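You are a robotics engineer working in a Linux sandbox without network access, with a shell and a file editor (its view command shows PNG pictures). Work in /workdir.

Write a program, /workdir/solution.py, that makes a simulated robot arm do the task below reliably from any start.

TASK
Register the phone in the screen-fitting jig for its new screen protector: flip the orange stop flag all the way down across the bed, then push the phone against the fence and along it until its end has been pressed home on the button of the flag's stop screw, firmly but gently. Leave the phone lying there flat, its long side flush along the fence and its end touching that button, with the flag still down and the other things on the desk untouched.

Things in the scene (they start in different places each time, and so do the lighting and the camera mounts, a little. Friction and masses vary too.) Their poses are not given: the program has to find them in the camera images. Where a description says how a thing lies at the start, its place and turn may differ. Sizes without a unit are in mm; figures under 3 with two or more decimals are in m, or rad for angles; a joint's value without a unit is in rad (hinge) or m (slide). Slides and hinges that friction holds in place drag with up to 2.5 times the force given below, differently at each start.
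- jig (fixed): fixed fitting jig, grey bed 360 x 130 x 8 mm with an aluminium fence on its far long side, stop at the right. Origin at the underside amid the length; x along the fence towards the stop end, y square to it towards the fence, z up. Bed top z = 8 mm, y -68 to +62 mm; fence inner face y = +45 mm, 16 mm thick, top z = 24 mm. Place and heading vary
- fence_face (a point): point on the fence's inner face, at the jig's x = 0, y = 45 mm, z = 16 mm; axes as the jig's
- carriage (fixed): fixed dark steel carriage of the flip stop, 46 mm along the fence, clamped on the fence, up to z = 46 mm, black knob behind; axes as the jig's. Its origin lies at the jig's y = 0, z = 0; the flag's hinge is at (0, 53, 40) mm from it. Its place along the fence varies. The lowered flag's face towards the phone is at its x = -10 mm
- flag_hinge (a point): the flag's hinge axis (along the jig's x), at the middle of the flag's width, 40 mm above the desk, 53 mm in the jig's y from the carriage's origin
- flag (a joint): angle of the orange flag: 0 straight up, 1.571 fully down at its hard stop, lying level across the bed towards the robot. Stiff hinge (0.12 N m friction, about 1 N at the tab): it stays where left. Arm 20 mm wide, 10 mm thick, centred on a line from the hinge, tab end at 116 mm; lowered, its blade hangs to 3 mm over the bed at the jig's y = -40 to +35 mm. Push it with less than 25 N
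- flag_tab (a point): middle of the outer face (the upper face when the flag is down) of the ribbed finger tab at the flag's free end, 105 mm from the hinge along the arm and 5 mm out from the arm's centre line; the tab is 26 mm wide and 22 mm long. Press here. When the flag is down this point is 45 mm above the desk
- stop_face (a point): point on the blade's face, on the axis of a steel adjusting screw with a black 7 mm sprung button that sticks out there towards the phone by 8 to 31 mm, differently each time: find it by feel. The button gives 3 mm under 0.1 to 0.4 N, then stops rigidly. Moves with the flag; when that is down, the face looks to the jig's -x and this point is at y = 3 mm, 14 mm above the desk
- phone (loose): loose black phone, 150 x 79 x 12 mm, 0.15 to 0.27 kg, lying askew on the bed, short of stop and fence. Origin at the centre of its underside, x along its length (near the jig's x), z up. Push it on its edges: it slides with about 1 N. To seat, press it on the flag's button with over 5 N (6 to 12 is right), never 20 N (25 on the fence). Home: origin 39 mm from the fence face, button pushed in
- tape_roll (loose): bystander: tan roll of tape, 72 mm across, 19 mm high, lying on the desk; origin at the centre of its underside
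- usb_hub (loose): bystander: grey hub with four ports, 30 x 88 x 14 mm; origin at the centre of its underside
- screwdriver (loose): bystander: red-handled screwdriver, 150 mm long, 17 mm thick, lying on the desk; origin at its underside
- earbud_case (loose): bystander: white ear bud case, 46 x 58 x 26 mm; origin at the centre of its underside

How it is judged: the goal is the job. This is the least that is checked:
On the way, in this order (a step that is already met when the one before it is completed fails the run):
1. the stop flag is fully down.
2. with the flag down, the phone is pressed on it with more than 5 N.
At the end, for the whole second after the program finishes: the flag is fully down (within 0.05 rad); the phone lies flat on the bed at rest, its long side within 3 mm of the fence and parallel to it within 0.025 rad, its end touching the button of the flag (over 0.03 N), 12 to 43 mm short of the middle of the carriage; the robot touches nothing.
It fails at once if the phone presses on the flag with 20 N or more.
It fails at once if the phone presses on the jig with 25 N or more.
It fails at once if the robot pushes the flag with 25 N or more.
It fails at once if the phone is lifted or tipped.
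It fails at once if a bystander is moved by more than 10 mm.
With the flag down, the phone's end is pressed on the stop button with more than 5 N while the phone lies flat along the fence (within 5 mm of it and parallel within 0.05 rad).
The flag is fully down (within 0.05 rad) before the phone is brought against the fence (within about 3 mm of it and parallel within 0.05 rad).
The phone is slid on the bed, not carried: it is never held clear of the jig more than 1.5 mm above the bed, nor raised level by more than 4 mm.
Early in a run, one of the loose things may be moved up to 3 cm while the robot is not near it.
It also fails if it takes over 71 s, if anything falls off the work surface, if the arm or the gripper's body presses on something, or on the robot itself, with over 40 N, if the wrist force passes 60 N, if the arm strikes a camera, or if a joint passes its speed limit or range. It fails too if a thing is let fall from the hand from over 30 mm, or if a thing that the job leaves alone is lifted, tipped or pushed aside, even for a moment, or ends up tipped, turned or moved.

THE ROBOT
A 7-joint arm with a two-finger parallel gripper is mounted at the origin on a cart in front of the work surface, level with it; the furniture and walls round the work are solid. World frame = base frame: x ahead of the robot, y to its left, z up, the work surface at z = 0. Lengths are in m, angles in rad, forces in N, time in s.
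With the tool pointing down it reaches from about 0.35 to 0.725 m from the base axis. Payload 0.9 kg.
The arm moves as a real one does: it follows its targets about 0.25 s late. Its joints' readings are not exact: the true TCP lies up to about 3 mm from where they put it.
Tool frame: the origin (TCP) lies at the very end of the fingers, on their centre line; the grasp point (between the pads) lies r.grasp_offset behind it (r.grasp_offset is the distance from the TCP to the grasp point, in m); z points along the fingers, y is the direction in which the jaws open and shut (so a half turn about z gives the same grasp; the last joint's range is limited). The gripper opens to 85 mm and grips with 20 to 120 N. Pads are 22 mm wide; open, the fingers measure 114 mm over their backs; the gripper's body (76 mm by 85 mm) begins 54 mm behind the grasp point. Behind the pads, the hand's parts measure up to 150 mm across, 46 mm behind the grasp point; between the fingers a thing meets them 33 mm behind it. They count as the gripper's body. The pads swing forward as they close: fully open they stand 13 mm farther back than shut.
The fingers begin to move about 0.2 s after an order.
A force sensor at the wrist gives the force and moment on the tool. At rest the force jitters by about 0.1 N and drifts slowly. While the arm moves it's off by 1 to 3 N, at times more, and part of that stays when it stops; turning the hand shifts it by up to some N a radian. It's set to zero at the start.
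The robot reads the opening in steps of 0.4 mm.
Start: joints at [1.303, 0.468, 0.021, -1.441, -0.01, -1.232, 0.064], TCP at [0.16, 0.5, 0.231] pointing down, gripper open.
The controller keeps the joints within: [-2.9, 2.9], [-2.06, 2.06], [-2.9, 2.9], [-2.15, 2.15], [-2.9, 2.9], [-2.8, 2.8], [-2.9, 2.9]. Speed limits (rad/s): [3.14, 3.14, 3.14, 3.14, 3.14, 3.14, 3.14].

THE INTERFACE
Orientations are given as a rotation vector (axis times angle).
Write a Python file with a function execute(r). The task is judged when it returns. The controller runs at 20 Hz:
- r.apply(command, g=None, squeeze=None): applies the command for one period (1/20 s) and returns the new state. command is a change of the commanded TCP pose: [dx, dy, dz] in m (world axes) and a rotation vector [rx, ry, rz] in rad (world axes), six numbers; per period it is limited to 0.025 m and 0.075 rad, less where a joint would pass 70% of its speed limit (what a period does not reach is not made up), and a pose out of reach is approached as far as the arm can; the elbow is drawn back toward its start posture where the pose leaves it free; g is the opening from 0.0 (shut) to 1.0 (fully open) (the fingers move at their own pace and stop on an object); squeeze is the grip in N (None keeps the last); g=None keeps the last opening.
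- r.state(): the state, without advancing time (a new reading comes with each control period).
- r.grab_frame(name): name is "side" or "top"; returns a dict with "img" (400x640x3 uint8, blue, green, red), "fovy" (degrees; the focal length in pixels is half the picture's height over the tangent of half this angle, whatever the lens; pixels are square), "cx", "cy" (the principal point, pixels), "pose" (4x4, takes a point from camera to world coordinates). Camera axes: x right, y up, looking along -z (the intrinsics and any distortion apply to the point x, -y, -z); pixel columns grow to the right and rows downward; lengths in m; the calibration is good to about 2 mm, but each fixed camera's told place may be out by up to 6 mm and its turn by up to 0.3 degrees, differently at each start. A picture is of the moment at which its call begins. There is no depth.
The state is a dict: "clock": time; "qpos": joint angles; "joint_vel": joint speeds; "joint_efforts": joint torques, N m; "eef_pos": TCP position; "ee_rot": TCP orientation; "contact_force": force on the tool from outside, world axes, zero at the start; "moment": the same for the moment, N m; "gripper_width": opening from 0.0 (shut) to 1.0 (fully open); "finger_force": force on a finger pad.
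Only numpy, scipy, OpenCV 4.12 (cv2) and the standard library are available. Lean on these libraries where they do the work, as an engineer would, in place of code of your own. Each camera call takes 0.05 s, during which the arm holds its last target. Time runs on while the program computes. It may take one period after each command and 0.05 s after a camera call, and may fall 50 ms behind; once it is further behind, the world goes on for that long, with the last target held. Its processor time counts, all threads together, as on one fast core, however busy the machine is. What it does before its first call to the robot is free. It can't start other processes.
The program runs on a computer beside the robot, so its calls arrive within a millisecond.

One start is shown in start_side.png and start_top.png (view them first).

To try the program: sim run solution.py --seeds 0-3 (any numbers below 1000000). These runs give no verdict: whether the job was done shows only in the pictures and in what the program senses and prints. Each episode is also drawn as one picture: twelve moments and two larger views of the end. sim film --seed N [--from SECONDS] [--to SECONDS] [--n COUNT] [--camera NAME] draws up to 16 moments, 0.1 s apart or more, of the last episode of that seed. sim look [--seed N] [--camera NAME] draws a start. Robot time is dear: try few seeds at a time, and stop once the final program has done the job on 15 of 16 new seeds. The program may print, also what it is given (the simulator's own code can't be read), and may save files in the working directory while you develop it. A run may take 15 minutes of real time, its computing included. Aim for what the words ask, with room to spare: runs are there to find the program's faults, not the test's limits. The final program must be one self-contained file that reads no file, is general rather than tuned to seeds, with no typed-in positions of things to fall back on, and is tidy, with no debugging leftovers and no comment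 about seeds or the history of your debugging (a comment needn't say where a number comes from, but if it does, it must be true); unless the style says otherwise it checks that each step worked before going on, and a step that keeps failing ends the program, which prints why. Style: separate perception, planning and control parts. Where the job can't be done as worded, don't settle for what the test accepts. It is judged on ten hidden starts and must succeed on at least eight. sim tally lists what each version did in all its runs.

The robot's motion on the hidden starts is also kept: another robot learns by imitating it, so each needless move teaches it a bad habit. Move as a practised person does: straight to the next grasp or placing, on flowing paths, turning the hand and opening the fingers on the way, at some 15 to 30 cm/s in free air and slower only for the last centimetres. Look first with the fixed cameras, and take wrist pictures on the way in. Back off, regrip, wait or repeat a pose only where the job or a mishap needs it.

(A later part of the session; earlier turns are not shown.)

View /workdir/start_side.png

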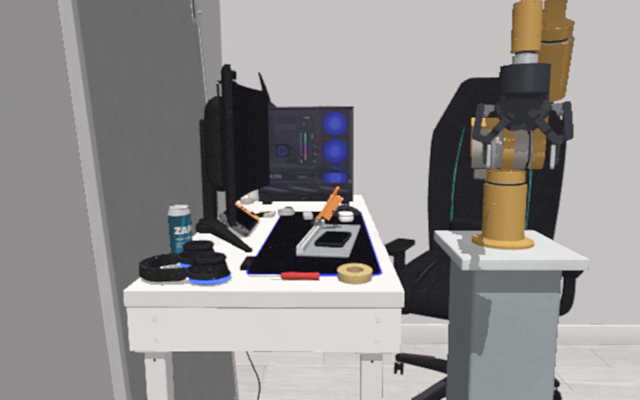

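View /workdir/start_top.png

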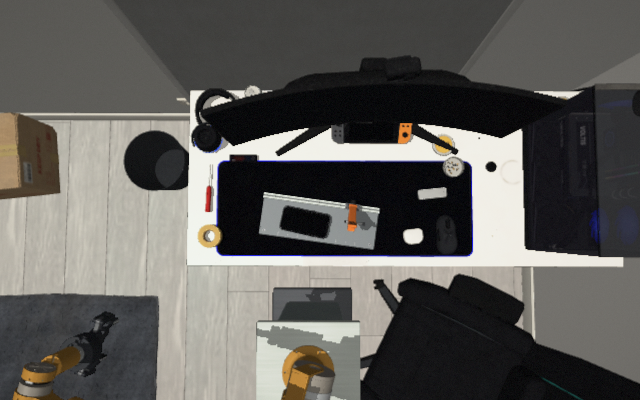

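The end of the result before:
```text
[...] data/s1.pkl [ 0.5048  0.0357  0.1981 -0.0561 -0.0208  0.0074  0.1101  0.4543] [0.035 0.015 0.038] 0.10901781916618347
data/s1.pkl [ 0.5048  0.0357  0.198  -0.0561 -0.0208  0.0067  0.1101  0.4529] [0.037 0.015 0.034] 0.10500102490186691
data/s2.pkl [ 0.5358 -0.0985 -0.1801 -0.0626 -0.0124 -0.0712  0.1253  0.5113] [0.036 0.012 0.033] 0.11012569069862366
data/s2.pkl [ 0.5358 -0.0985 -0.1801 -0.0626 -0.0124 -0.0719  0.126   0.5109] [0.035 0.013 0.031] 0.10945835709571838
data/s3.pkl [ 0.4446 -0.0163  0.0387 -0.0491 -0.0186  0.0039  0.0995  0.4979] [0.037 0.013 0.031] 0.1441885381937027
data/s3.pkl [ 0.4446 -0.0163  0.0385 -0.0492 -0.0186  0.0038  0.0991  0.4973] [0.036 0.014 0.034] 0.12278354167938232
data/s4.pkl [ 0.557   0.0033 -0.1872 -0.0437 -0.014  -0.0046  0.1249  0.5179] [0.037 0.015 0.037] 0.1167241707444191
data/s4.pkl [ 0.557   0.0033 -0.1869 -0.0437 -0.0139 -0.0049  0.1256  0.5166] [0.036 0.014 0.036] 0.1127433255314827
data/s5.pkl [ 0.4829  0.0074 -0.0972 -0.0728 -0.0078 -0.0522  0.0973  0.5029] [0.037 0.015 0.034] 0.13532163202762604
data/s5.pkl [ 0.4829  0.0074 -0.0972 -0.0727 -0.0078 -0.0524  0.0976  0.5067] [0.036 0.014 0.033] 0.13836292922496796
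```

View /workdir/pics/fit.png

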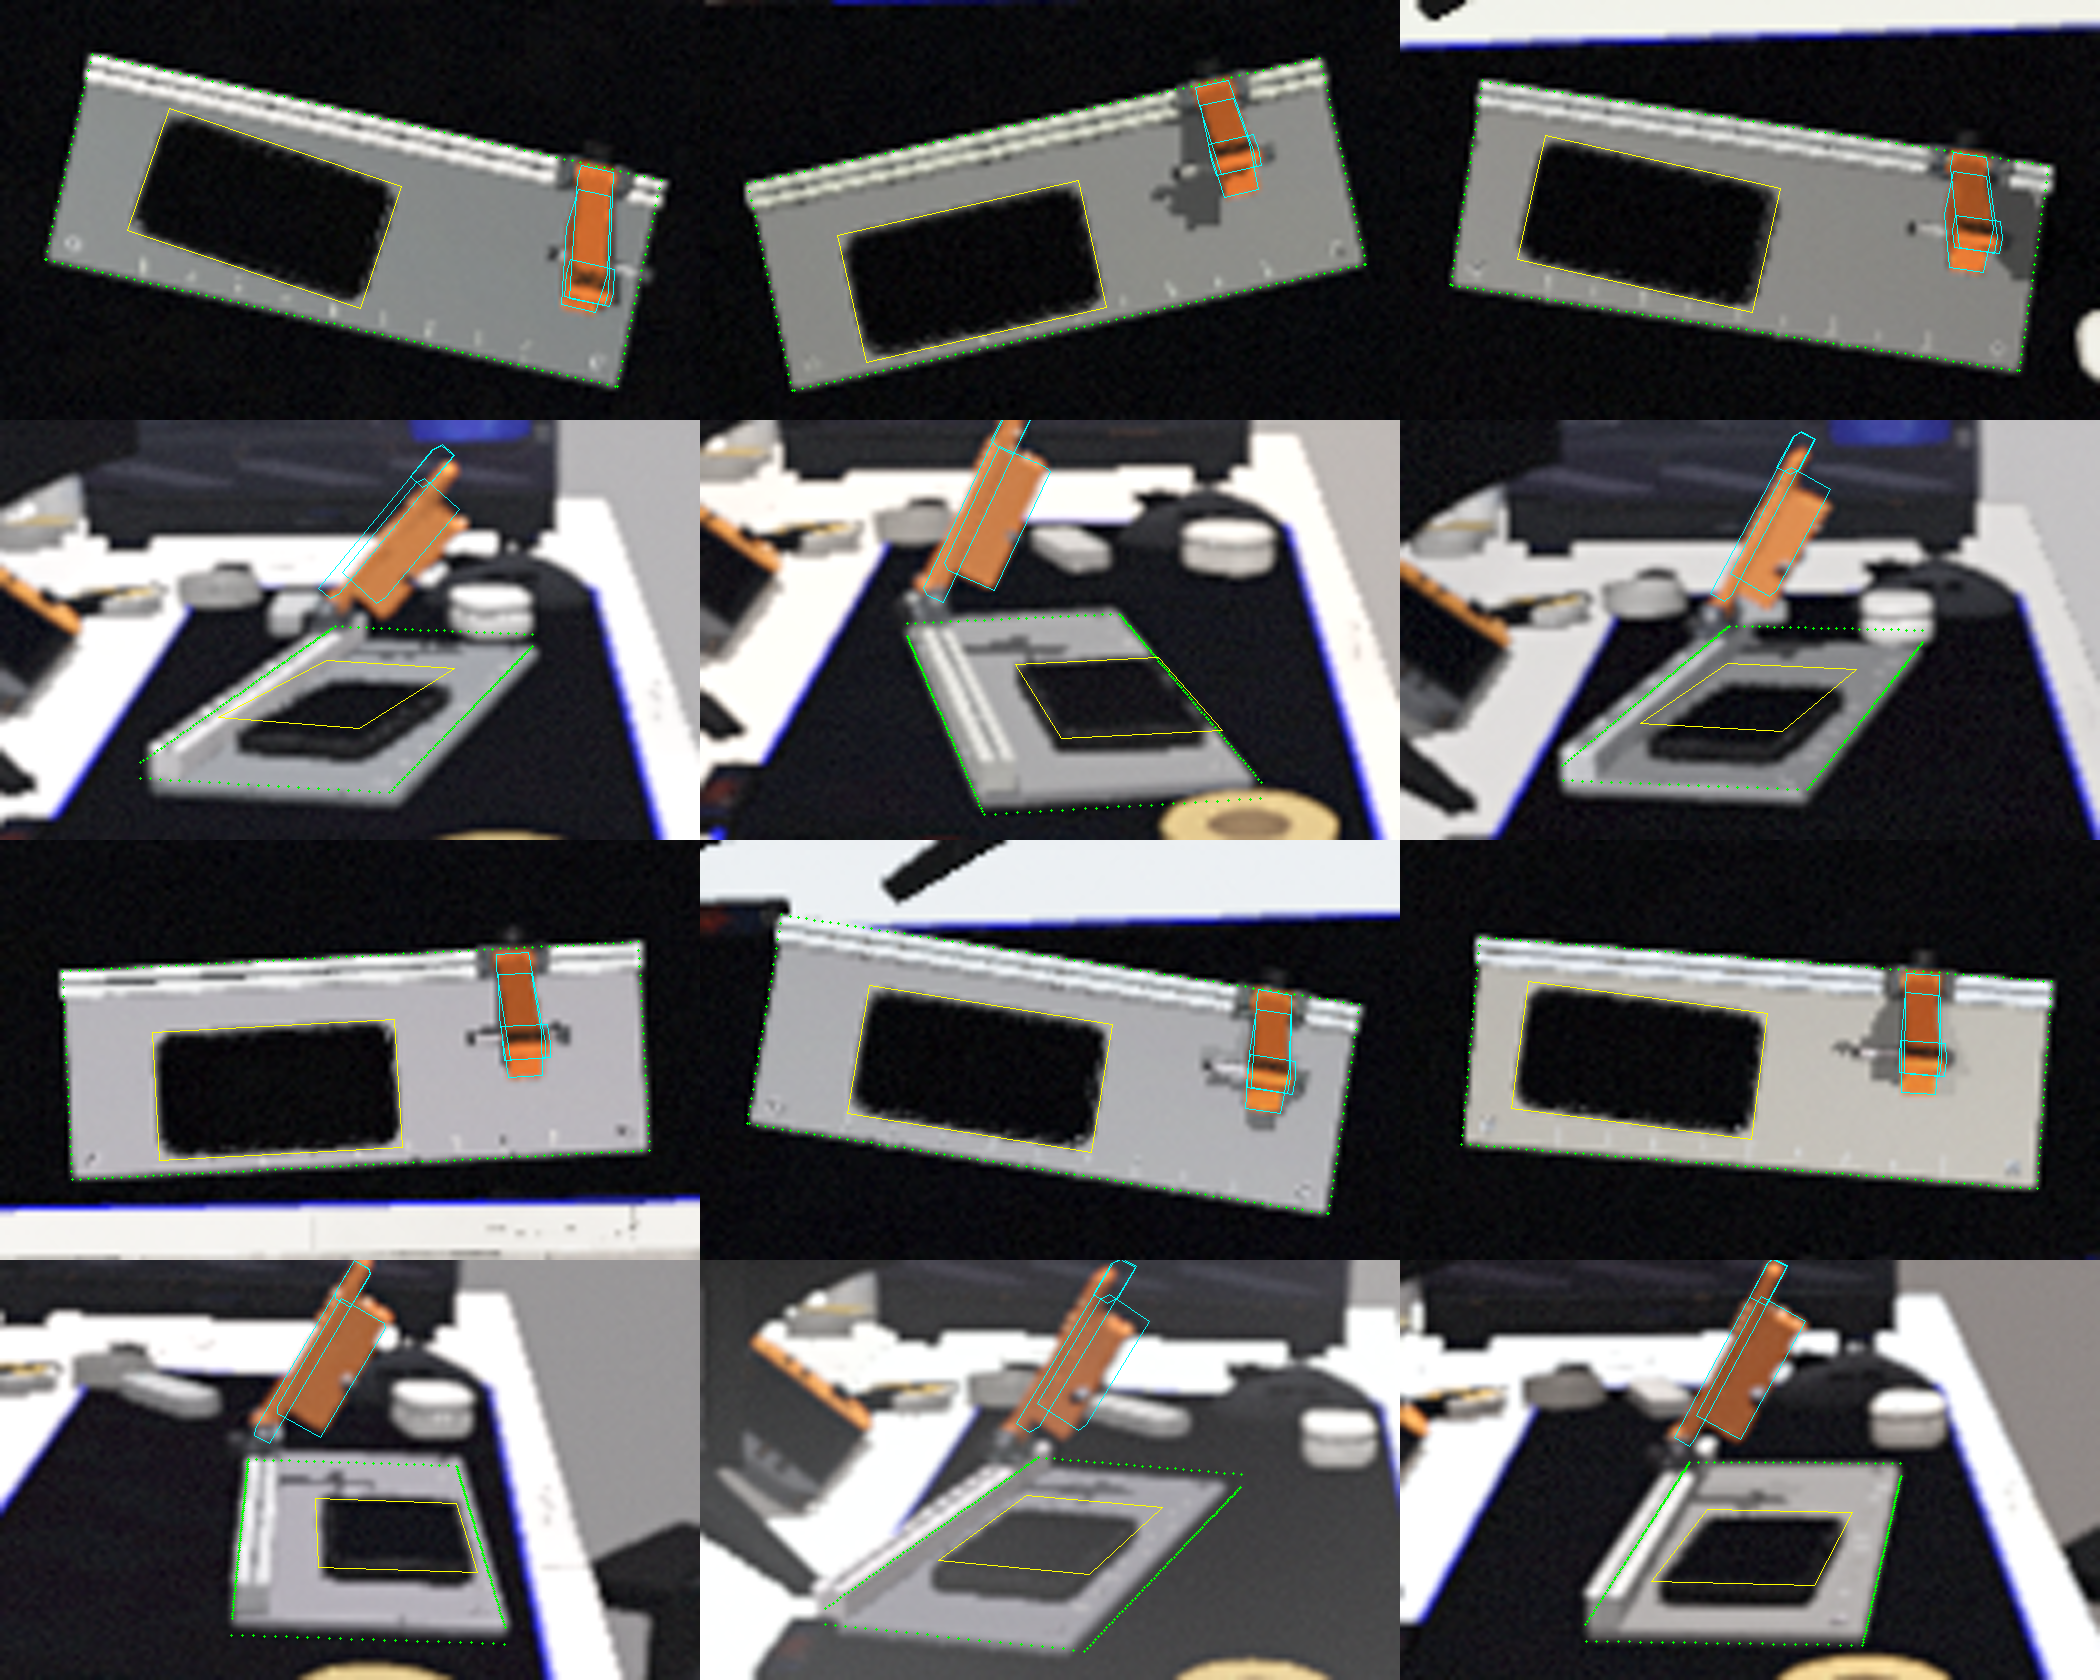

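```bash
cd /workdir; cat > e1.py <<'E'
import pickle
def execute(r):
    top,side=Picture(r.grab_frame('top')),Picture(r.grab_frame('side'))
    jig=find_jig(top);ph=find_phone(top,jig);fl=find_flag(top,side,jig)
    s=r.state(); log=[]; pics=[]
    R0=Rotation.from_rotvec(s['ee_rot']).as_matrix()
    cur=np.r_[jig.to_local(s['eef_pos']),np.arctan2(R0[1,1],R0[0,1])-jig.heading,1.0]
    def step(p,tag):
        nonlocal cur,s
        d=p-cur
        s=r.apply(np.r_[jig.axes@d[:3],0,0,d[3]],g=float(np.clip(p[4],0,1)));cur=p.copy()
        log.append((tag,cur,jig.to_local(s['eef_pos']),s['contact_force']@jig.axes,s))
    F=lambda:s['contact_force']@jig.axes
    def go(p,T,tag):
        a=cur.copy();p=np.array(p)
        for t in np.linspace(0,1,int(T*20)+1)[1:]: step(a+(p-a)*(10*t**3-15*t**4+6*t**5),tag)
    def hold(n,tag):
        for _ in range(n): step(cur,tag)
    def snap(): pics.append((r.grab_frame('top'),r.grab_frame('side')))
    def feel(ax,v,lim,n,tag):
        f0=F()
        for _ in range(n):
            p=cur.copy();p[ax]+=v/20;step(p,tag)
            if -(F()-f0)[ax]*np.sign(v)>lim: break
    arc=lambda a,rad:np.r_[Flag(fl.x,a).to_jig([0,rad,0.005])+(0,0.011,0),0,0]
    p=arc(fl.angle-.22,.103)
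    go(p+(0,0,.04,0,0),3,'a');go(p,.6,'a');hold(8,'h');snap()
    for a in np.linspace(fl.angle-.22,1.5,50): step(arc(a,.103+.008*(a-fl.angle)),'arc')
    hold(8,'h');feel(2,-.004,4,90,'fz');hold(15,'h');snap()
    go(cur+(0,0,.03,0,0),.6,'up');hold(5,'h');snap()
    a=.42;u=np.array([np.cos(a),-np.sin(a)]);v=np.array([np.sin(a),np.cos(a)])
    A=-.0425*u+.011*v;B=.0425*u+.011*v
    q=np.array([ph.x-.075-.018-A[0],ph.y-.0395-.018-B[1],.06,-a,1])
    go(q,1.5,'b');hold(5,'h');snap();q[2]=.0125-.013+.008;go(q,1,'dn');hold(6,'h');feel(2,-.008,3,20,'dn');hold(10,'h');snap()
    go(cur+(.012,.012,0,0,0),.8,'in')
    q=cur.copy();q[1]=.045-.079-B[1]-.012;go(q,1,'in');hold(6,'h')
    feel(1,.004,4,140,'fy');hold(15,'h');snap()
    go(cur-(0,.0015,0,0,0),.3,'off');hold(10,'h')
    q=cur.copy();q[0]=fl.x-.01-.031-.15-A[0]-.012;go(q,2,'sl');hold(6,'h')
    feel(0,.004,5,280,'fx');hold(15,'h');snap()
    go(cur-(.008,.008,0,0,0),.8,'off');go(cur+(0,0,.1,0,0),1,'up');hold(6,'h');snap()
    pickle.dump((log,pics,jig.__dict__,ph.__dict__,fl.__dict__),open('data/e1.pkl','wb'))
E
cat perc.py e1.py > exp.py; sim run exp.py --seeds 4
cat > v1.py <<'E'
import pickle,numpy as np,cv2
np.set_printoptions(precision=2,suppress=True,linewidth=200)
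log,pics,*r=pickle.load(open('data/e1.pkl','rb'));print(r)
for i,(t,c,p,f,s) in enumerate(log):
    near=any(l[0]!=t and 'f' in (l[0][0],t[0]) for l in log[max(0,i-9):i+10]) and np.abs(f).max()>2
    if near or i%5==0: print('%.2f'%s['clock'],t,c[:3]*1000,(p-c[:3])*1000,f,'%.2f'%s['gripper_width'])
im=[np.vstack([cv2.resize(a['img'][130:310,210:420],None,fx=2.4,fy=2.4),cv2.resize(b['img'][120:300,210:420],None,fx=2.4,fy=2.4)]) for a,b in pics]
cv2.imwrite('pics/e1.png',np.vstack([np.hstack(im[:4]),np.hstack(im[4:])]))
E
python3 v1.py; python3 -c "import matplotlib"
```

View /workdir/pics/e1.png

```text
seed 4: ran (40.9 s)
  peaks (forces smoothed over 0.04 s; joint_speed as a share of its limit): {'wrist_N': 19.34, 'joint_speed': 0.31}
seed 4 drawn, picture: /workdir/pics/film_7_4.png
1 run
[{'x': np.float64(0.5569786252911796), 'y': np.float64(0.003338116402155155), 'heading': np.float64(-1.7579665433199492)}, {'x': np.float64(-0.043697583077025155), 'y': np.float64(-0.013984379644127022), 'heading': np.float64(-0.004619981988446709)}, {'x': np.float64(0.12488616693764928), 'angle': np.float64(0.5177697278559208)}]
0.15 a [-413.77 -482.5   230.67] [-0.02 -0.03  0.01] [0.02 0.1  0.14] 1.00
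0.40 a [-409.19 -478.07  230.24] [-4.61 -4.46  0.44] [0.05 0.02 0.1 ] 1.00
0.65 a [-389.06 -458.6   228.34] [-18.04 -17.63   1.59] [-0.27 -0.1   0.3 ] 0.99
0.90 a [-348.15 -419.02  224.49] [-36.73 -34.6    3.95] [-2.19  1.43 -0.51] 0.94
1.15 a [-287.12 -359.98  218.74] [-56.57 -52.25   6.03] [-1.67 -0.78  1.52] 0.86
1.40 a [-211.   -286.35  211.57] [-72.61 -65.55   7.65] [-0.8   0.98 -2.54] 0.74
1.65 a [-127.63 -205.71  203.72] [-81.87 -72.55   8.65] [ 0.87 -1.93  1.21] 0.59
1.90 a [ -46.11 -126.85  196.04] [-81.27 -74.4    9.12] [-2.58  0.98  0.9 ] 0.44
2.15 a [ 24.79 -58.27 189.36] [-73.66 -65.7    8.96] [-3.99 -2.14  0.58] 0.29
2.40 a [ 78.17  -6.63 184.33] [-54.52 -51.17   8.43] [-1.42  0.74 -2.37] 0.17
2.65 a [110.55  24.69 181.28] [-33.13 -33.43   6.54] [-1.65  0.07  1.79] 0.07
2.90 a [123.45  37.17 180.07] [-14.2  -16.17   4.26] [-3.18  0.15  1.26] 0.02
3.15 a [124.89  38.56 179.73] [-3.81 -4.02  1.86] [-2.9  -0.    0.57] 0.00
3.40 a [124.89  38.56 159.93] [-1.34 -0.08 18.9 ] [-3.17  0.91  0.83] 0.00
3.65 a [124.89  38.56 140.14] [-0.63  0.42 18.11] [-3.48 -0.61 -1.89] 0.00
3.90 h [124.89  38.56 139.93] [-0.38  0.    3.95] [-2.72 -0.46 -0.69] 0.00
4.25 arc [124.89  39.08 138.25] [-0.33 -0.83  0.44] [-2.61  0.13 -0.22] 0.00
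4.50 arc [124.89  26.84 135.36] [-0.28  9.01  2.59] [-2.75  0.3  -0.24] 0.00
4.75 arc [124.89  14.94 130.94] [-0.33 11.02  4.58] [-2.41  0.97  0.61] 0.00
5.00 arc [124.89   3.58 125.02] [-0.36 12.17  6.48] [-2.98  2.92 -0.54] 0.00
5.25 arc [124.89  -7.07 117.68] [-0.37 10.8   7.53] [-2.75  3.67 -0.73] 0.00
5.50 arc [124.89 -16.81 109.  ] [-0.35  9.79  8.77] [-2.79  3.09 -0.12] 0.00
5.75 arc [124.89 -25.49  99.1 ] [-0.32  8.72  9.93] [-2.88  3.48  0.95] 0.00
6.00 arc [124.89 -32.95  88.1 ] [-0.3   7.52 10.96] [-2.06  2.8   0.57] 0.00
6.25 arc [124.89 -39.05  76.15] [-0.33  6.56 12.99] [-2.54  2.25  1.11] 0.00
6.50 arc [124.89 -43.67  63.44] [-0.35  5.31 14.  ] [-3.32  2.06  0.79] 0.00
6.70 arc [124.89 -46.23  52.83] [-0.35  3.71 13.45] [-2.32  2.71  1.21] 0.00
6.75 h [124.89 -46.23  52.83] [-0.35  2.89 10.75] [-2.76  1.7   1.69] 0.00
6.80 h [124.89 -46.23  52.83] [-0.36  2.11  8.18] [-3.42  1.62  0.95] 0.00
6.85 h [124.89 -46.23  52.83] [-0.35  1.39  6.01] [-3.09  2.    1.38] 0.00
6.90 h [124.89 -46.23  52.83] [-0.36  0.88  4.38] [-3.17  2.67  1.49] 0.00
6.95 h [124.89 -46.23  52.83] [-0.35  0.58  3.23] [-3.12  2.5   2.07] 0.00
7.00 h [124.89 -46.23  52.83] [-0.35  0.44  2.45] [-2.47  2.47  1.46] 0.00
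7.05 h [124.89 -46.23  52.83] [-0.34  0.37  1.94] [-2.76  2.04  1.91] 0.00
7.10 h [124.89 -46.23  52.83] [-0.35  0.33  1.59] [-2.34  1.98  1.77] 0.00
7.15 fz [124.89 -46.23  52.63] [-0.34  0.29  1.54] [-2.39  2.29  1.84] 0.00
7.20 fz [124.89 -46.23  52.43] [-0.36  0.27  1.55] [-2.55  2.17  1.8 ] 0.00
7.25 fz [124.89 -46.23  52.23] [-0.35  0.24  1.57] [-2.68  2.17  1.72] 0.00
7.30 fz [124.89 -46.23  52.03] [-0.35  0.21  1.59] [-2.69  2.66  1.98] -0.00
7.35 fz [124.89 -46.23  51.83] [-0.34  0.19  1.6 ] [-2.67  2.36  1.86] 0.00
7.40 fz [124.89 -46.23  51.63] [-0.35  0.17  1.6 ] [-2.75  2.37  1.96] -0.00
7.45 fz [124.89 -46.23  51.43] [-0.35  0.14  1.6 ] [-2.64  2.    1.75] 0.00
7.50 fz [124.89 -46.23  51.23] [-0.35  0.13  1.59] [-2.74  2.    1.8 ] -0.00
7.55 fz [124.89 -46.23  51.03] [-0.34  0.09  1.58] [-2.74  2.14  1.86] -0.00
7.75 fz [124.89 -46.23  50.23] [-0.34  0.01  1.55] [-2.75  2.04  1.46] -0.00
8.00 fz [124.89 -46.23  49.23] [-0.34 -0.09  1.52] [-3.2   1.45  1.63] -0.00
8.25 fz [124.89 -46.23  48.23] [-0.34 -0.16  1.5 ] [-3.14  1.36  1.86] -0.00
8.50 fz [124.89 -46.23  47.23] [-0.33 -0.23  1.48] [-3.05  0.16  1.72] -0.00
8.75 fz [124.89 -46.23  46.23] [-0.34 -0.29  1.46] [-3.17  0.03  1.59] -0.00
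9.00 fz [124.89 -46.23  45.23] [-0.34 -0.35  1.44] [-2.67 -0.49  1.77] -0.00
9.25 fz [124.89 -46.23  44.23] [-0.33 -0.39  1.43] [-2.77 -1.35  2.16] -0.00
9.30 fz [124.89 -46.23  44.03] [-0.34 -0.4   1.43] [-2.81 -1.58  2.15] -0.00
9.35 fz [124.89 -46.23  43.83] [-0.33 -0.41  1.43] [-2.75 -2.14  2.5 ] -0.00
9.40 fz [124.89 -46.23  43.63] [-0.33 -0.42  1.42] [-2.78 -2.11  2.16] -0.00
9.45 fz [124.89 -46.23  43.43] [-0.33 -0.43  1.42] [-2.8  -2.16  2.44] -0.00
9.50 fz [124.89 -46.23  43.23] [-0.33 -0.44  1.42] [-2.66 -2.38  2.48] -0.00
9.55 fz [124.89 -46.23  43.03] [-0.32 -0.44  1.47] [-2.99 -2.8   4.75] -0.00
9.60 fz [124.89 -46.23  42.83] [-0.32 -0.43  1.63] [-3.11 -3.75  5.75] -0.00
9.65 fz [124.89 -46.23  42.63] [-0.32 -0.43  1.77] [-3.09 -4.18  7.38] -0.00
9.70 h [124.89 -46.23  42.63] [-0.31 -0.43  1.72] [-3.37 -4.64  8.75] -0.00
9.75 h [124.89 -46.23  42.63] [-0.3  -0.42  1.68] [-3.55 -4.92  9.86] -0.00
9.80 h [124.89 -46.23  42.63] [-0.31 -0.43  1.65] [-3.44 -5.24 10.57] -0.00
9.85 h [124.89 -46.23  42.63] [-0.3  -0.43  1.61] [-3.28 -5.43 11.2 ] -0.00
9.90 h [124.89 -46.23  42.63] [-0.29 -0.42  1.59] [-3.33 -5.86 11.76] 0.00
9.95 h [124.89 -46.23  42.63] [-0.29 -0.42  1.57] [-3.32 -5.68 12.28] 0.00
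10.00 h [124.89 -46.23  42.63] [-0.29 -0.42  1.55] [-3.46 -6.07 13.09] 0.00
10.05 h [124.89 -46.23  42.63] [-0.29 -0.43  1.53] [-3.65 -6.36 13.58] 0.00
10.10 h [124.89 -46.23  42.63] [-0.29 -0.42  1.52] [-3.91 -6.05 13.9 ] 0.00
10.25 h [124.89 -46.23  42.63] [-0.29 -0.41  1.47] [-3.94 -6.47 15.15] 0.00
10.60 up [124.89 -46.23  43.69] [-0.28 -0.42  0.31] [-4.02 -7.01 17.43] 0.00
10.85 up [124.89 -46.23  62.23] [ -0.35  -0.46 -17.34] [-3.01  0.3  -0.22] 0.00
11.10 up [124.89 -46.23  72.63] [ -0.41  -0.56 -10.97] [-3.42 -0.4   0.09] 0.00
11.35 h [124.89 -46.23  72.63] [-0.19  0.03 -1.46] [-2.48 -0.49 -0.37] 0.00
11.70 b [116.82 -46.86  72.18] [7.7  0.64 0.76] [-3.11 -0.13 -0.54] 0.00
11.95 b [ 77.19 -50.    69.98] [33.54  3.92  3.16] [-1.9  -0.1   1.68] 0.06
12.20 b [ 11.25 -55.21  66.31] [58.    7.75  7.25] [-3.1   0.42  0.19] 0.26
12.45 b [-54.68 -60.43  62.65] [61.36  7.09  6.64] [-2.48  0.48  0.04] 0.55
12.70 b [-94.31 -63.56  60.45] [39.88  5.36  5.47] [-4.54  0.46 -0.28] 0.83
12.95 b [-102.38  -64.2    60.  ] [11.19  2.14  3.81] [-3.09  0.31  0.02] 0.98
13.20 h [-102.38  -64.2    60.  ] [2.44 0.81 1.98] [-3.73  0.84  0.03] 1.00
13.55 dn [-102.38  -64.2    54.57] [-0.6  -0.07  5.99] [-3.07  0.73  0.11] 1.00
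13.80 dn [-102.38  -64.2    33.75] [-2.08  1.08 19.17] [-2.67  0.69  0.2 ] 1.00
14.05 dn [-102.38  -64.2    12.93] [-0.65  0.29 19.61] [-3.99  0.44  0.21] 1.00
14.30 dn [-102.38  -64.2     7.5 ] [-0.29 -0.03  7.55] [-3.27  0.05 -0.92] 1.00
14.55 h [-102.38  -64.2     7.5 ] [-0.35  0.14  1.96] [-3.51  0.61  0.27] 1.00
14.80 dn [-102.38  -64.2     5.9 ] [-0.4  0.2  2.3] [-2.99  0.88  0.39] 1.00
15.05 dn [-102.38  -64.2     3.9 ] [-0.35  0.11  2.49] [-2.82  0.88 -0.09] 1.00
15.30 dn [-102.38  -64.2     1.9 ] [-0.34  0.08  2.51] [-3.57  0.97 -0.19] 1.00
15.55 dn [-102.38  -64.2    -0.1 ] [-0.34  0.07  2.52] [-2.96  0.63  0.07] 1.00
15.80 h [-102.38  -64.2    -0.5 ] [-0.33  0.05  1.17] [-3.35  0.5   0.18] 1.00
16.05 h [-102.38  -64.2    -0.5 ] [-0.33  0.06  0.67] [-3.06  0.35  0.14] 1.00
16.40 in [-101.13  -62.96   -0.5 ] [-1.46 -1.21  0.35] [-3.16  0.5   0.49] 1.00
16.65 in [-94.98 -56.81  -0.5 ] [-5.03 -6.01  0.19] [-3.39  1.17 -0.2 ] 1.00
16.90 in [-90.57 -52.39  -0.5 ] [-4.19 -4.41  0.43] [-3.24  0.41  0.55] 1.00
17.15 in [-90.38 -51.84  -0.5 ] [-1.1  -1.24  0.53] [-3.35  0.4   0.13] 1.00
17.40 in [-90.38 -47.92  -0.5 ] [-0.56 -3.45  0.62] [-3.18  0.63  0.27] 1.00
17.65 in [-90.38 -41.89  -0.5 ] [-0.43 -5.23  0.62] [-3.06  0.87  0.09] 1.00
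17.90 in [-90.38 -38.83  -0.5 ] [-0.34 -3.05  0.59] [-3.91  0.21 -0.45] 1.00
17.95 in [-90.38 -38.73  -0.5 ] [-0.34 -2.36  0.58] [-3.46  0.82  0.12] 1.00
18.00 in [-90.38 -38.71  -0.5 ] [-0.34 -1.73  0.58] [-3.54  0.66 -0.15] 1.00
18.05 h [-90.38 -38.71  -0.5 ] [-0.33 -1.23  0.58] [-3.07  0.65  0.48] 1.00
18.10 h [-90.38 -38.71  -0.5 ] [-0.33 -0.86  0.58] [-2.91  0.62  0.18] 1.00
18.15 h [-90.38 -38.71  -0.5 ] [-0.33 -0.59  0.59] [-3.28  0.84  0.33] 1.00
18.20 h [-90.38 -38.71  -0.5 ] [-0.34 -0.41  0.59] [-3.01  0.88 -0.06] 1.00
18.25 h [-90.38 -38.71  -0.5 ] [-0.34 -0.27  0.61] [-2.94  0.58 -0.14] 1.00
18.30 h [-90.38 -38.71  -0.5 ] [-0.34 -0.18  0.62] [-2.64  0.4  -0.41] 1.00
18.35 fy [-90.38 -38.51  -0.5 ] [-0.36 -0.31  0.62] [-2.89  0.79 -0.19] 1.00
18.40 fy [-90.38 -38.31  -0.5 ] [-0.36 -0.45  0.62] [-2.95  0.58  0.09] 1.00
18.45 fy [-90.38 -38.11  -0.5 ] [-0.36 -0.58  0.63] [-3.08  0.26  0.15] 1.00
18.50 fy [-90.38 -37.91  -0.5 ] [-0.36 -0.67  0.63] [-3.02  0.48  0.04] 1.00
18.55 fy [-90.38 -37.71  -0.5 ] [-0.36 -0.74  0.62] [-2.91  0.66  0.01] 1.00
18.60 fy [-90.38 -37.51  -0.5 ] [-0.36 -0.77  0.63] [-3.11  0.48 -0.06] 1.00
18.65 fy [-90.38 -37.31  -0.5 ] [-0.35 -0.81  0.62] [-2.85  0.56  0.14] 1.00
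18.70 fy [-90.38 -37.11  -0.5 ] [-0.36 -0.83  0.62] [-2.98  0.22  0.06] 1.00
18.75 fy [-90.38 -36.91  -0.5 ] [-0.35 -0.88  0.61] [-2.9   0.27  0.16] 1.00
18.90 fy [-90.38 -36.31  -0.5 ] [-0.33 -1.14  0.53] [-2.68 -0.44  0.44] 1.00
19.15 fy [-90.38 -35.31  -0.5 ] [-0.34 -0.95  0.58] [-3.12  0.06  0.24] 1.00
19.40 fy [-90.38 -34.31  -0.5 ] [-0.33 -0.9   0.6 ] [-3.11 -0.19  0.15] 1.00
19.65 fy [-90.38 -33.31  -0.5 ] [-0.33 -0.89  0.6 ] [-3.48 -0.01  0.08] 1.00
19.90 fy [-90.38 -32.31  -0.5 ] [-0.34 -0.88  0.61] [-3.43 -0.09  0.21] 1.00
20.15 fy [-90.38 -31.31  -0.5 ] [-0.34 -0.88  0.61] [-3.46 -0.12  0.13] 1.00
20.40 fy [-90.38 -30.31  -0.5 ] [-0.35 -0.88  0.61] [-3.43  0.17  0.03] 1.00
20.65 fy [-90.38 -29.31  -0.5 ] [-0.34 -0.87  0.62] [-3.43 -0.1   0.16] 1.00
20.90 fy [-90.38 -28.31  -0.5 ] [-0.34 -0.88  0.62] [-3.08 -0.07  0.19] 1.00
21.15 fy [-90.38 -27.31  -0.5 ] [-0.34 -0.88  0.61] [-3.2  -0.51  0.56] 1.00
21.40 fy [-90.38 -26.31  -0.5 ] [-0.34 -0.88  0.61] [-3.17 -0.36 -0.04] 1.00
21.65 fy [-90.38 -25.31  -0.5 ] [-0.34 -0.88  0.61] [-3.47 -0.29  0.24] 1.00
21.90 fy [-90.38 -24.31  -0.5 ] [-0.34 -0.87  0.62] [-3.51 -0.16  0.24] 1.00
22.15 fy [-90.38 -23.31  -0.5 ] [-0.35 -0.88  0.61] [-3.56  0.14  0.14] 1.00
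22.40 fy [-90.38 -22.31  -0.5 ] [-0.33 -0.88  0.61] [-3.62  0.1   0.35] 1.00
22.65 fy [-90.38 -21.31  -0.5 ] [-0.34 -0.89  0.61] [-3.52 -0.18 -0.19] 1.00
22.90 fy [-90.38 -20.31  -0.5 ] [-0.34 -0.88  0.61] [-3.4   0.1  -0.02] 1.00
23.15 fy [-90.38 -19.31  -0.5 ] [-0.27 -1.02  0.58] [-3.07 -0.24  0.32] 1.00
23.40 fy [-90.38 -18.31  -0.5 ] [-0.21 -0.96  0.58] [-2.69 -0.45 -0.11] 1.00
23.55 fy [-90.38 -17.71  -0.5 ] [-0.28 -0.91  0.59] [-3.02 -0.38  0.01] 1.00
23.60 fy [-90.38 -17.51  -0.5 ] [-0.28 -0.93  0.59] [-2.75 -0.5  -0.01] 1.00
23.65 fy [-90.38 -17.31  -0.5 ] [-0.26 -1.08  0.56] [-2.75 -1.02  0.02] 1.00
23.70 fy [-90.38 -17.11  -0.5 ] [-0.26 -1.22  0.52] [-2.97 -1.21  0.36] 1.00
23.75 fy [-90.38 -16.91  -0.5 ] [-0.25 -1.35  0.49] [-2.84 -1.74  0.48] 1.00
23.80 fy [-90.38 -16.71  -0.5 ] [-0.25 -1.5   0.45] [-2.65 -2.24  1.15] 1.00
23.85 fy [-90.38 -16.51  -0.5 ] [-0.25 -1.64  0.41] [-2.65 -2.43  1.11] 1.00
23.90 fy [-90.38 -16.31  -0.5 ] [-0.23 -1.77  0.39] [-2.82 -3.02  1.01] 1.00
23.95 fy [-90.38 -16.11  -0.5 ] [-0.23 -1.91  0.35] [-2.73 -3.94  1.54] 1.00
24.00 h [-90.38 -16.11  -0.5 ] [-0.23 -1.86  0.33] [-2.75 -4.55  1.95] 1.00
24.05 h [-90.38 -16.11  -0.5 ] [-0.22 -1.79  0.3 ] [-3.08 -5.2   2.24] 1.00
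24.10 h [-90.38 -16.11  -0.5 ] [-0.21 -1.77  0.27] [-2.84 -5.29  2.52] 1.00
24.15 h [-90.38 -16.11  -0.5 ] [-0.21 -1.75  0.25] [-2.81 -5.86  2.59] 1.00
24.20 h [-90.38 -16.11  -0.5 ] [-0.21 -1.75  0.24] [-2.8  -5.92  2.54] 1.00
24.25 h [-90.38 -16.11  -0.5 ] [-0.21 -1.74  0.23] [-2.66 -5.82  2.78] 1.00
24.30 h [-90.38 -16.11  -0.5 ] [-0.22 -1.74  0.23] [-2.84 -6.13  2.89] 1.00
24.35 h [-90.38 -16.11  -0.5 ] [-0.21 -1.73  0.23] [-2.76 -6.1   2.98] 1.00
24.40 h [-90.38 -16.11  -0.5 ] [-0.2  -1.72  0.23] [-2.83 -6.05  3.03] 1.00
24.65 h [-90.38 -16.11  -0.5 ] [-0.21 -1.72  0.21] [-2.99 -6.18  3.07] 1.00
25.00 off [-90.38 -17.3   -0.5 ] [-0.21 -0.54  0.19] [-2.93 -6.5   3.36] 1.00
25.25 h [-90.38 -17.61  -0.5 ] [-0.22 -0.21  0.2 ] [-2.57 -6.36  2.8 ] 1.00
25.50 h [-90.38 -17.61  -0.5 ] [-0.22 -0.2   0.2 ] [-2.64 -5.99  2.92] 1.00
25.75 sl [-90.2  -17.61  -0.5 ] [-0.39 -0.21  0.2 ] [-2.58 -6.02  3.02] 1.00
26.00 sl [-87.68 -17.61  -0.5 ] [-2.83 -0.26  0.16] [-3.37 -5.84  3.53] 1.00
26.25 sl [-81.17 -17.61  -0.5 ] [-8.22 -0.34 -0.51] [-6.72 -6.    5.33] 1.00
26.50 sl [-71.42 -17.61  -0.5 ] [-11.48  -0.47  -1.01] [-6.63 -6.81  6.09] 1.00
26.75 sl [-60.63 -17.61  -0.5 ] [-12.94  -0.5   -1.01] [-6.85 -5.42  5.98] 1.00
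27.00 sl [-51.39 -17.61  -0.5 ] [-12.    -0.53  -1.03] [-7.43 -5.92  6.65] 1.00
27.25 sl [-45.68 -17.61  -0.5 ] [-9.11 -0.57 -1.04] [-7.18 -6.02  7.26] 1.00
27.50 sl [-43.85 -17.61  -0.5 ] [-5.69 -0.61 -1.04] [-6.81 -6.04  6.99] 1.00
27.55 sl [-43.8  -17.61  -0.5 ] [-5.12 -0.62 -1.08] [-6.75 -6.03  5.69] 1.00
27.60 sl [-43.79 -17.61  -0.5 ] [-4.62 -0.66 -1.17] [-6.56 -6.31  6.38] 1.00
27.65 h [-43.79 -17.61  -0.5 ] [-4.27 -0.66 -1.18] [-6.57 -6.47  6.17] 1.00
27.70 h [-43.79 -17.61  -0.5 ] [-4.03 -0.66 -1.17] [-7.01 -6.3   6.38] 1.00
27.75 h [-43.79 -17.61  -0.5 ] [-3.87 -0.68 -1.18] [-6.65 -6.13  6.39] 1.00
27.80 h [-43.79 -17.61  -0.5 ] [-3.77 -0.68 -1.18] [-6.86 -6.38  6.29] 1.00
27.85 h [-43.79 -17.61  -0.5 ] [-3.72 -0.68 -1.18] [-6.47 -5.94  6.27] 1.00
27.90 h [-43.79 -17.61  -0.5 ] [-3.69 -0.7  -1.18] [-6.75 -6.2   6.47] 1.00
27.95 fx [-43.59 -17.61  -0.5 ] [-3.88 -0.7  -1.18] [-6.72 -6.1   6.43] 1.00
28.00 fx [-43.39 -17.61  -0.5 ] [-4.12 -0.71 -1.18] [-6.57 -6.14  6.45] 1.00
28.05 fx [-43.19 -17.61  -0.5 ] [-4.32 -0.72 -1.18] [-6.39 -6.15  6.13] 1.00
28.10 fx [-42.99 -17.61  -0.5 ] [-4.5  -0.71 -1.17] [-6.63 -6.12  6.65] 1.00
28.15 fx [-42.79 -17.61  -0.5 ] [-4.68 -0.7  -1.16] [-7.25 -6.35  6.11] 1.00
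28.20 fx [-42.59 -17.61  -0.5 ] [-4.85 -0.69 -1.15] [-7.01 -6.45  6.44] 1.00
28.25 fx [-42.39 -17.61  -0.5 ] [-4.94 -0.72 -1.17] [-6.74 -6.14  6.48] 1.00
28.30 fx [-42.19 -17.61  -0.5 ] [-4.97 -0.72 -1.17] [-6.38 -6.16  6.58] 1.00
28.35 fx [-41.99 -17.61  -0.5 ] [-5.01 -0.73 -1.18] [-6.5  -6.1   6.63] 1.00
28.50 fx [-41.39 -17.61  -0.5 ] [-5.11 -0.76 -1.21] [-5.56 -5.64  4.9 ] 1.00
28.75 fx [-40.39 -17.61  -0.5 ] [-5.29 -0.81 -1.43] [-6.21 -5.43  5.78] 1.00
29.00 fx [-39.39 -17.61  -0.5 ] [-5.29 -0.81 -1.4 ] [-6.41 -5.7   5.05] 1.00
29.25 fx [-38.39 -17.61  -0.5 ] [-5.22 -0.81 -1.41] [-6.47 -6.13  5.06] 1.00
29.50 fx [-37.39 -17.61  -0.5 ] [-5.21 -0.81 -1.41] [-6.6  -5.72  5.11] 1.00
29.75 fx [-36.39 -17.61  -0.5 ] [-5.2  -0.81 -1.41] [-6.18 -5.78  4.96] 1.00
30.00 fx [-35.39 -17.61  -0.5 ] [-5.21 -0.81 -1.41] [-6.22 -5.61  5.23] 1.00
30.25 fx [-34.39 -17.61  -0.5 ] [-5.2  -0.81 -1.41] [-6.66 -5.93  4.99] 1.00
30.50 fx [-33.39 -17.61  -0.5 ] [-5.19 -0.81 -1.41] [-6.75 -5.87  4.92] 1.00
30.75 fx [-32.39 -17.61  -0.5 ] [-5.19 -0.81 -1.41] [-6.8  -5.8   5.41] 1.00
31.00 fx [-31.39 -17.61  -0.5 ] [-5.2  -0.81 -1.41] [-6.64 -6.21  4.9 ] 1.00
31.25 fx [-30.39 -17.61  -0.5 ] [-5.19 -0.82 -1.41] [-6.49 -5.6   5.32] 1.00
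31.50 fx [-29.39 -17.61  -0.5 ] [-5.18 -0.8  -1.4 ] [-6.57 -5.88  5.29] 1.00
31.75 fx [-28.39 -17.61  -0.5 ] [-5.17 -0.81 -1.4 ] [-6.48 -6.01  5.09] 1.00
32.00 fx [-27.39 -17.61  -0.5 ] [-5.17 -0.81 -1.41] [-6.17 -5.79  5.57] 1.00
32.25 fx [-26.39 -17.61  -0.5 ] [-5.17 -0.81 -1.41] [-6.22 -6.03  5.27] 1.00
32.50 fx [-25.39 -17.61  -0.5 ] [-5.16 -0.81 -1.4 ] [-6.27 -6.29  5.18] 1.00
32.75 fx [-24.39 -17.61  -0.5 ] [-5.15 -0.81 -1.41] [-6.62 -5.87  5.6 ] 1.00
33.00 fx [-23.39 -17.61  -0.5 ] [-5.27 -0.82 -1.4 ] [-6.44 -6.29  5.47] 1.00
33.25 fx [-22.39 -17.61  -0.5 ] [-5.32 -0.82 -1.41] [-6.6  -5.69  5.67] 1.00
33.50 fx [-21.39 -17.61  -0.5 ] [-5.37 -0.82 -1.4 ] [-6.88 -6.46  5.35] 1.00
33.75 fx [-20.39 -17.61  -0.5 ] [-5.68 -0.81 -1.39] [-7.87 -6.25  5.72] 1.00
34.00 fx [-19.39 -17.61  -0.5 ] [-5.92 -0.87 -1.53] [-7.35 -5.65  3.58] 1.00
34.25 fx [-18.39 -17.61  -0.5 ] [-6.18 -0.9  -1.72] [-7.86 -5.59  3.13] 1.00
34.50 fx [-17.39 -17.61  -0.5 ] [-6.37 -0.94 -1.92] [-9.07 -5.21  2.91] 1.00
34.75 fx [-16.39 -17.61  -0.5 ] [-6.62 -0.97 -1.95] [-9.3  -5.15  1.3 ] 1.00
35.00 fx [-15.39 -17.61  -0.5 ] [-6.59 -1.01 -2.14] [-8.41 -4.49  0.52] 1.00
35.25 fx [-14.39 -17.61  -0.5 ] [-6.56 -1.03 -2.26] [-9.15 -4.5  -0.  ] 1.00
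35.50 fx [-13.39 -17.61  -0.5 ] [-6.56 -1.02 -2.29] [-8.98 -4.64 -0.63] 1.00
35.75 fx [-12.39 -17.61  -0.5 ] [-6.47 -1.07 -2.34] [-7.9  -4.41 -0.87] 1.00
36.00 fx [-11.39 -17.61  -0.5 ] [-6.53 -1.05 -2.35] [-9.18 -4.5  -0.8 ] 1.00
36.15 fx [-10.79 -17.61  -0.5 ] [-6.92 -1.05 -2.34] [-10.19  -4.72  -0.88] 1.00
36.20 fx [-10.59 -17.61  -0.5 ] [-7.03 -1.06 -2.35] [-10.42  -4.67  -0.86] 1.00
36.25 fx [-10.39 -17.61  -0.5 ] [-7.13 -1.05 -2.34] [-10.47  -4.45  -0.97] 1.00
36.30 fx [-10.19 -17.61  -0.5 ] [-7.25 -1.06 -2.34] [-10.87  -4.57  -0.73] 1.00
36.35 fx [ -9.99 -17.61  -0.5 ] [-7.29 -1.06 -2.35] [-11.12  -4.71  -0.67] 1.00
36.40 fx [ -9.79 -17.61  -0.5 ] [-7.36 -1.05 -2.35] [-11.23  -4.66  -0.91] 1.00
36.45 fx [ -9.59 -17.61  -0.5 ] [-7.49 -1.06 -2.35] [-11.64  -4.83  -1.09] 1.00
36.50 fx [ -9.39 -17.61  -0.5 ] [-7.61 -1.05 -2.34] [-11.56  -4.62  -0.9 ] 1.00
36.55 fx [ -9.19 -17.61  -0.5 ] [-7.72 -1.05 -2.34] [-12.1   -4.78  -1.07] 1.00
36.60 h [ -9.19 -17.61  -0.5 ] [-7.62 -1.05 -2.34] [-12.29  -4.9   -0.84] 1.00
36.65 h [ -9.19 -17.61  -0.5 ] [-7.53 -1.05 -2.34] [-12.5   -4.69  -0.74] 1.00
36.70 h [ -9.19 -17.61  -0.5 ] [-7.47 -1.05 -2.33] [-12.74  -4.81  -1.29] 1.00
36.75 h [ -9.19 -17.61  -0.5 ] [-7.45 -1.05 -2.34] [-12.88  -4.97  -1.07] 1.00
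36.80 h [ -9.19 -17.61  -0.5 ] [-7.45 -1.05 -2.33] [-12.9   -4.78  -0.88] 1.00
36.85 h [ -9.19 -17.61  -0.5 ] [-7.44 -1.05 -2.33] [-13.06  -4.88  -1.34] 1.00
36.90 h [ -9.19 -17.61  -0.5 ] [-7.44 -1.05 -2.33] [-13.13  -4.72  -0.97] 1.00
36.95 h [ -9.19 -17.61  -0.5 ] [-7.44 -1.05 -2.34] [-13.07  -4.96  -0.95] 1.00
37.00 h [ -9.19 -17.61  -0.5 ] [-7.44 -1.05 -2.33] [-12.83  -4.8   -1.13] 1.00
37.25 h [ -9.19 -17.61  -0.5 ] [-7.45 -1.06 -2.34] [-12.69  -4.88  -1.06] 1.00
37.60 off [-10.02 -18.44  -0.5 ] [-6.63 -0.23 -2.33] [-12.72  -4.85  -1.2 ] 1.00
37.85 off [-14.12 -22.54  -0.5 ] [-2.37  3.79 -2.14] [-11.65  -2.33  -1.2 ] 1.00
38.10 off [-17.06 -25.49  -0.5 ] [-0.41  5.33 -1.37] [-7.28  0.83 -0.58] 1.00
38.35 up [-17.19 -25.61   2.16] [-0.27  1.51 -2.68] [-7.32  0.93 -1.24] 1.00
38.60 up [-17.19 -25.61  31.24] [ -0.13   0.07 -24.5 ] [-7.14  0.96 -1.72] 1.00
38.85 up [-17.19 -25.61  75.98] [  1.12  -0.91 -39.15] [-1.85 -0.5  -0.16] 1.00
39.10 up [-17.19 -25.61  98.64] [  0.79  -0.27 -22.94] [-2.98  1.73 -0.3 ] 1.00
39.35 h [-17.19 -25.61  99.5 ] [ 1.04  0.12 -4.16] [-3.23  0.56  0.22] 1.00
Traceback (most recent call last):
  File "<string>", line 1, in <module>
    import matplotlib
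ModuleNotFoundError: No module named 'matplotlib'
```

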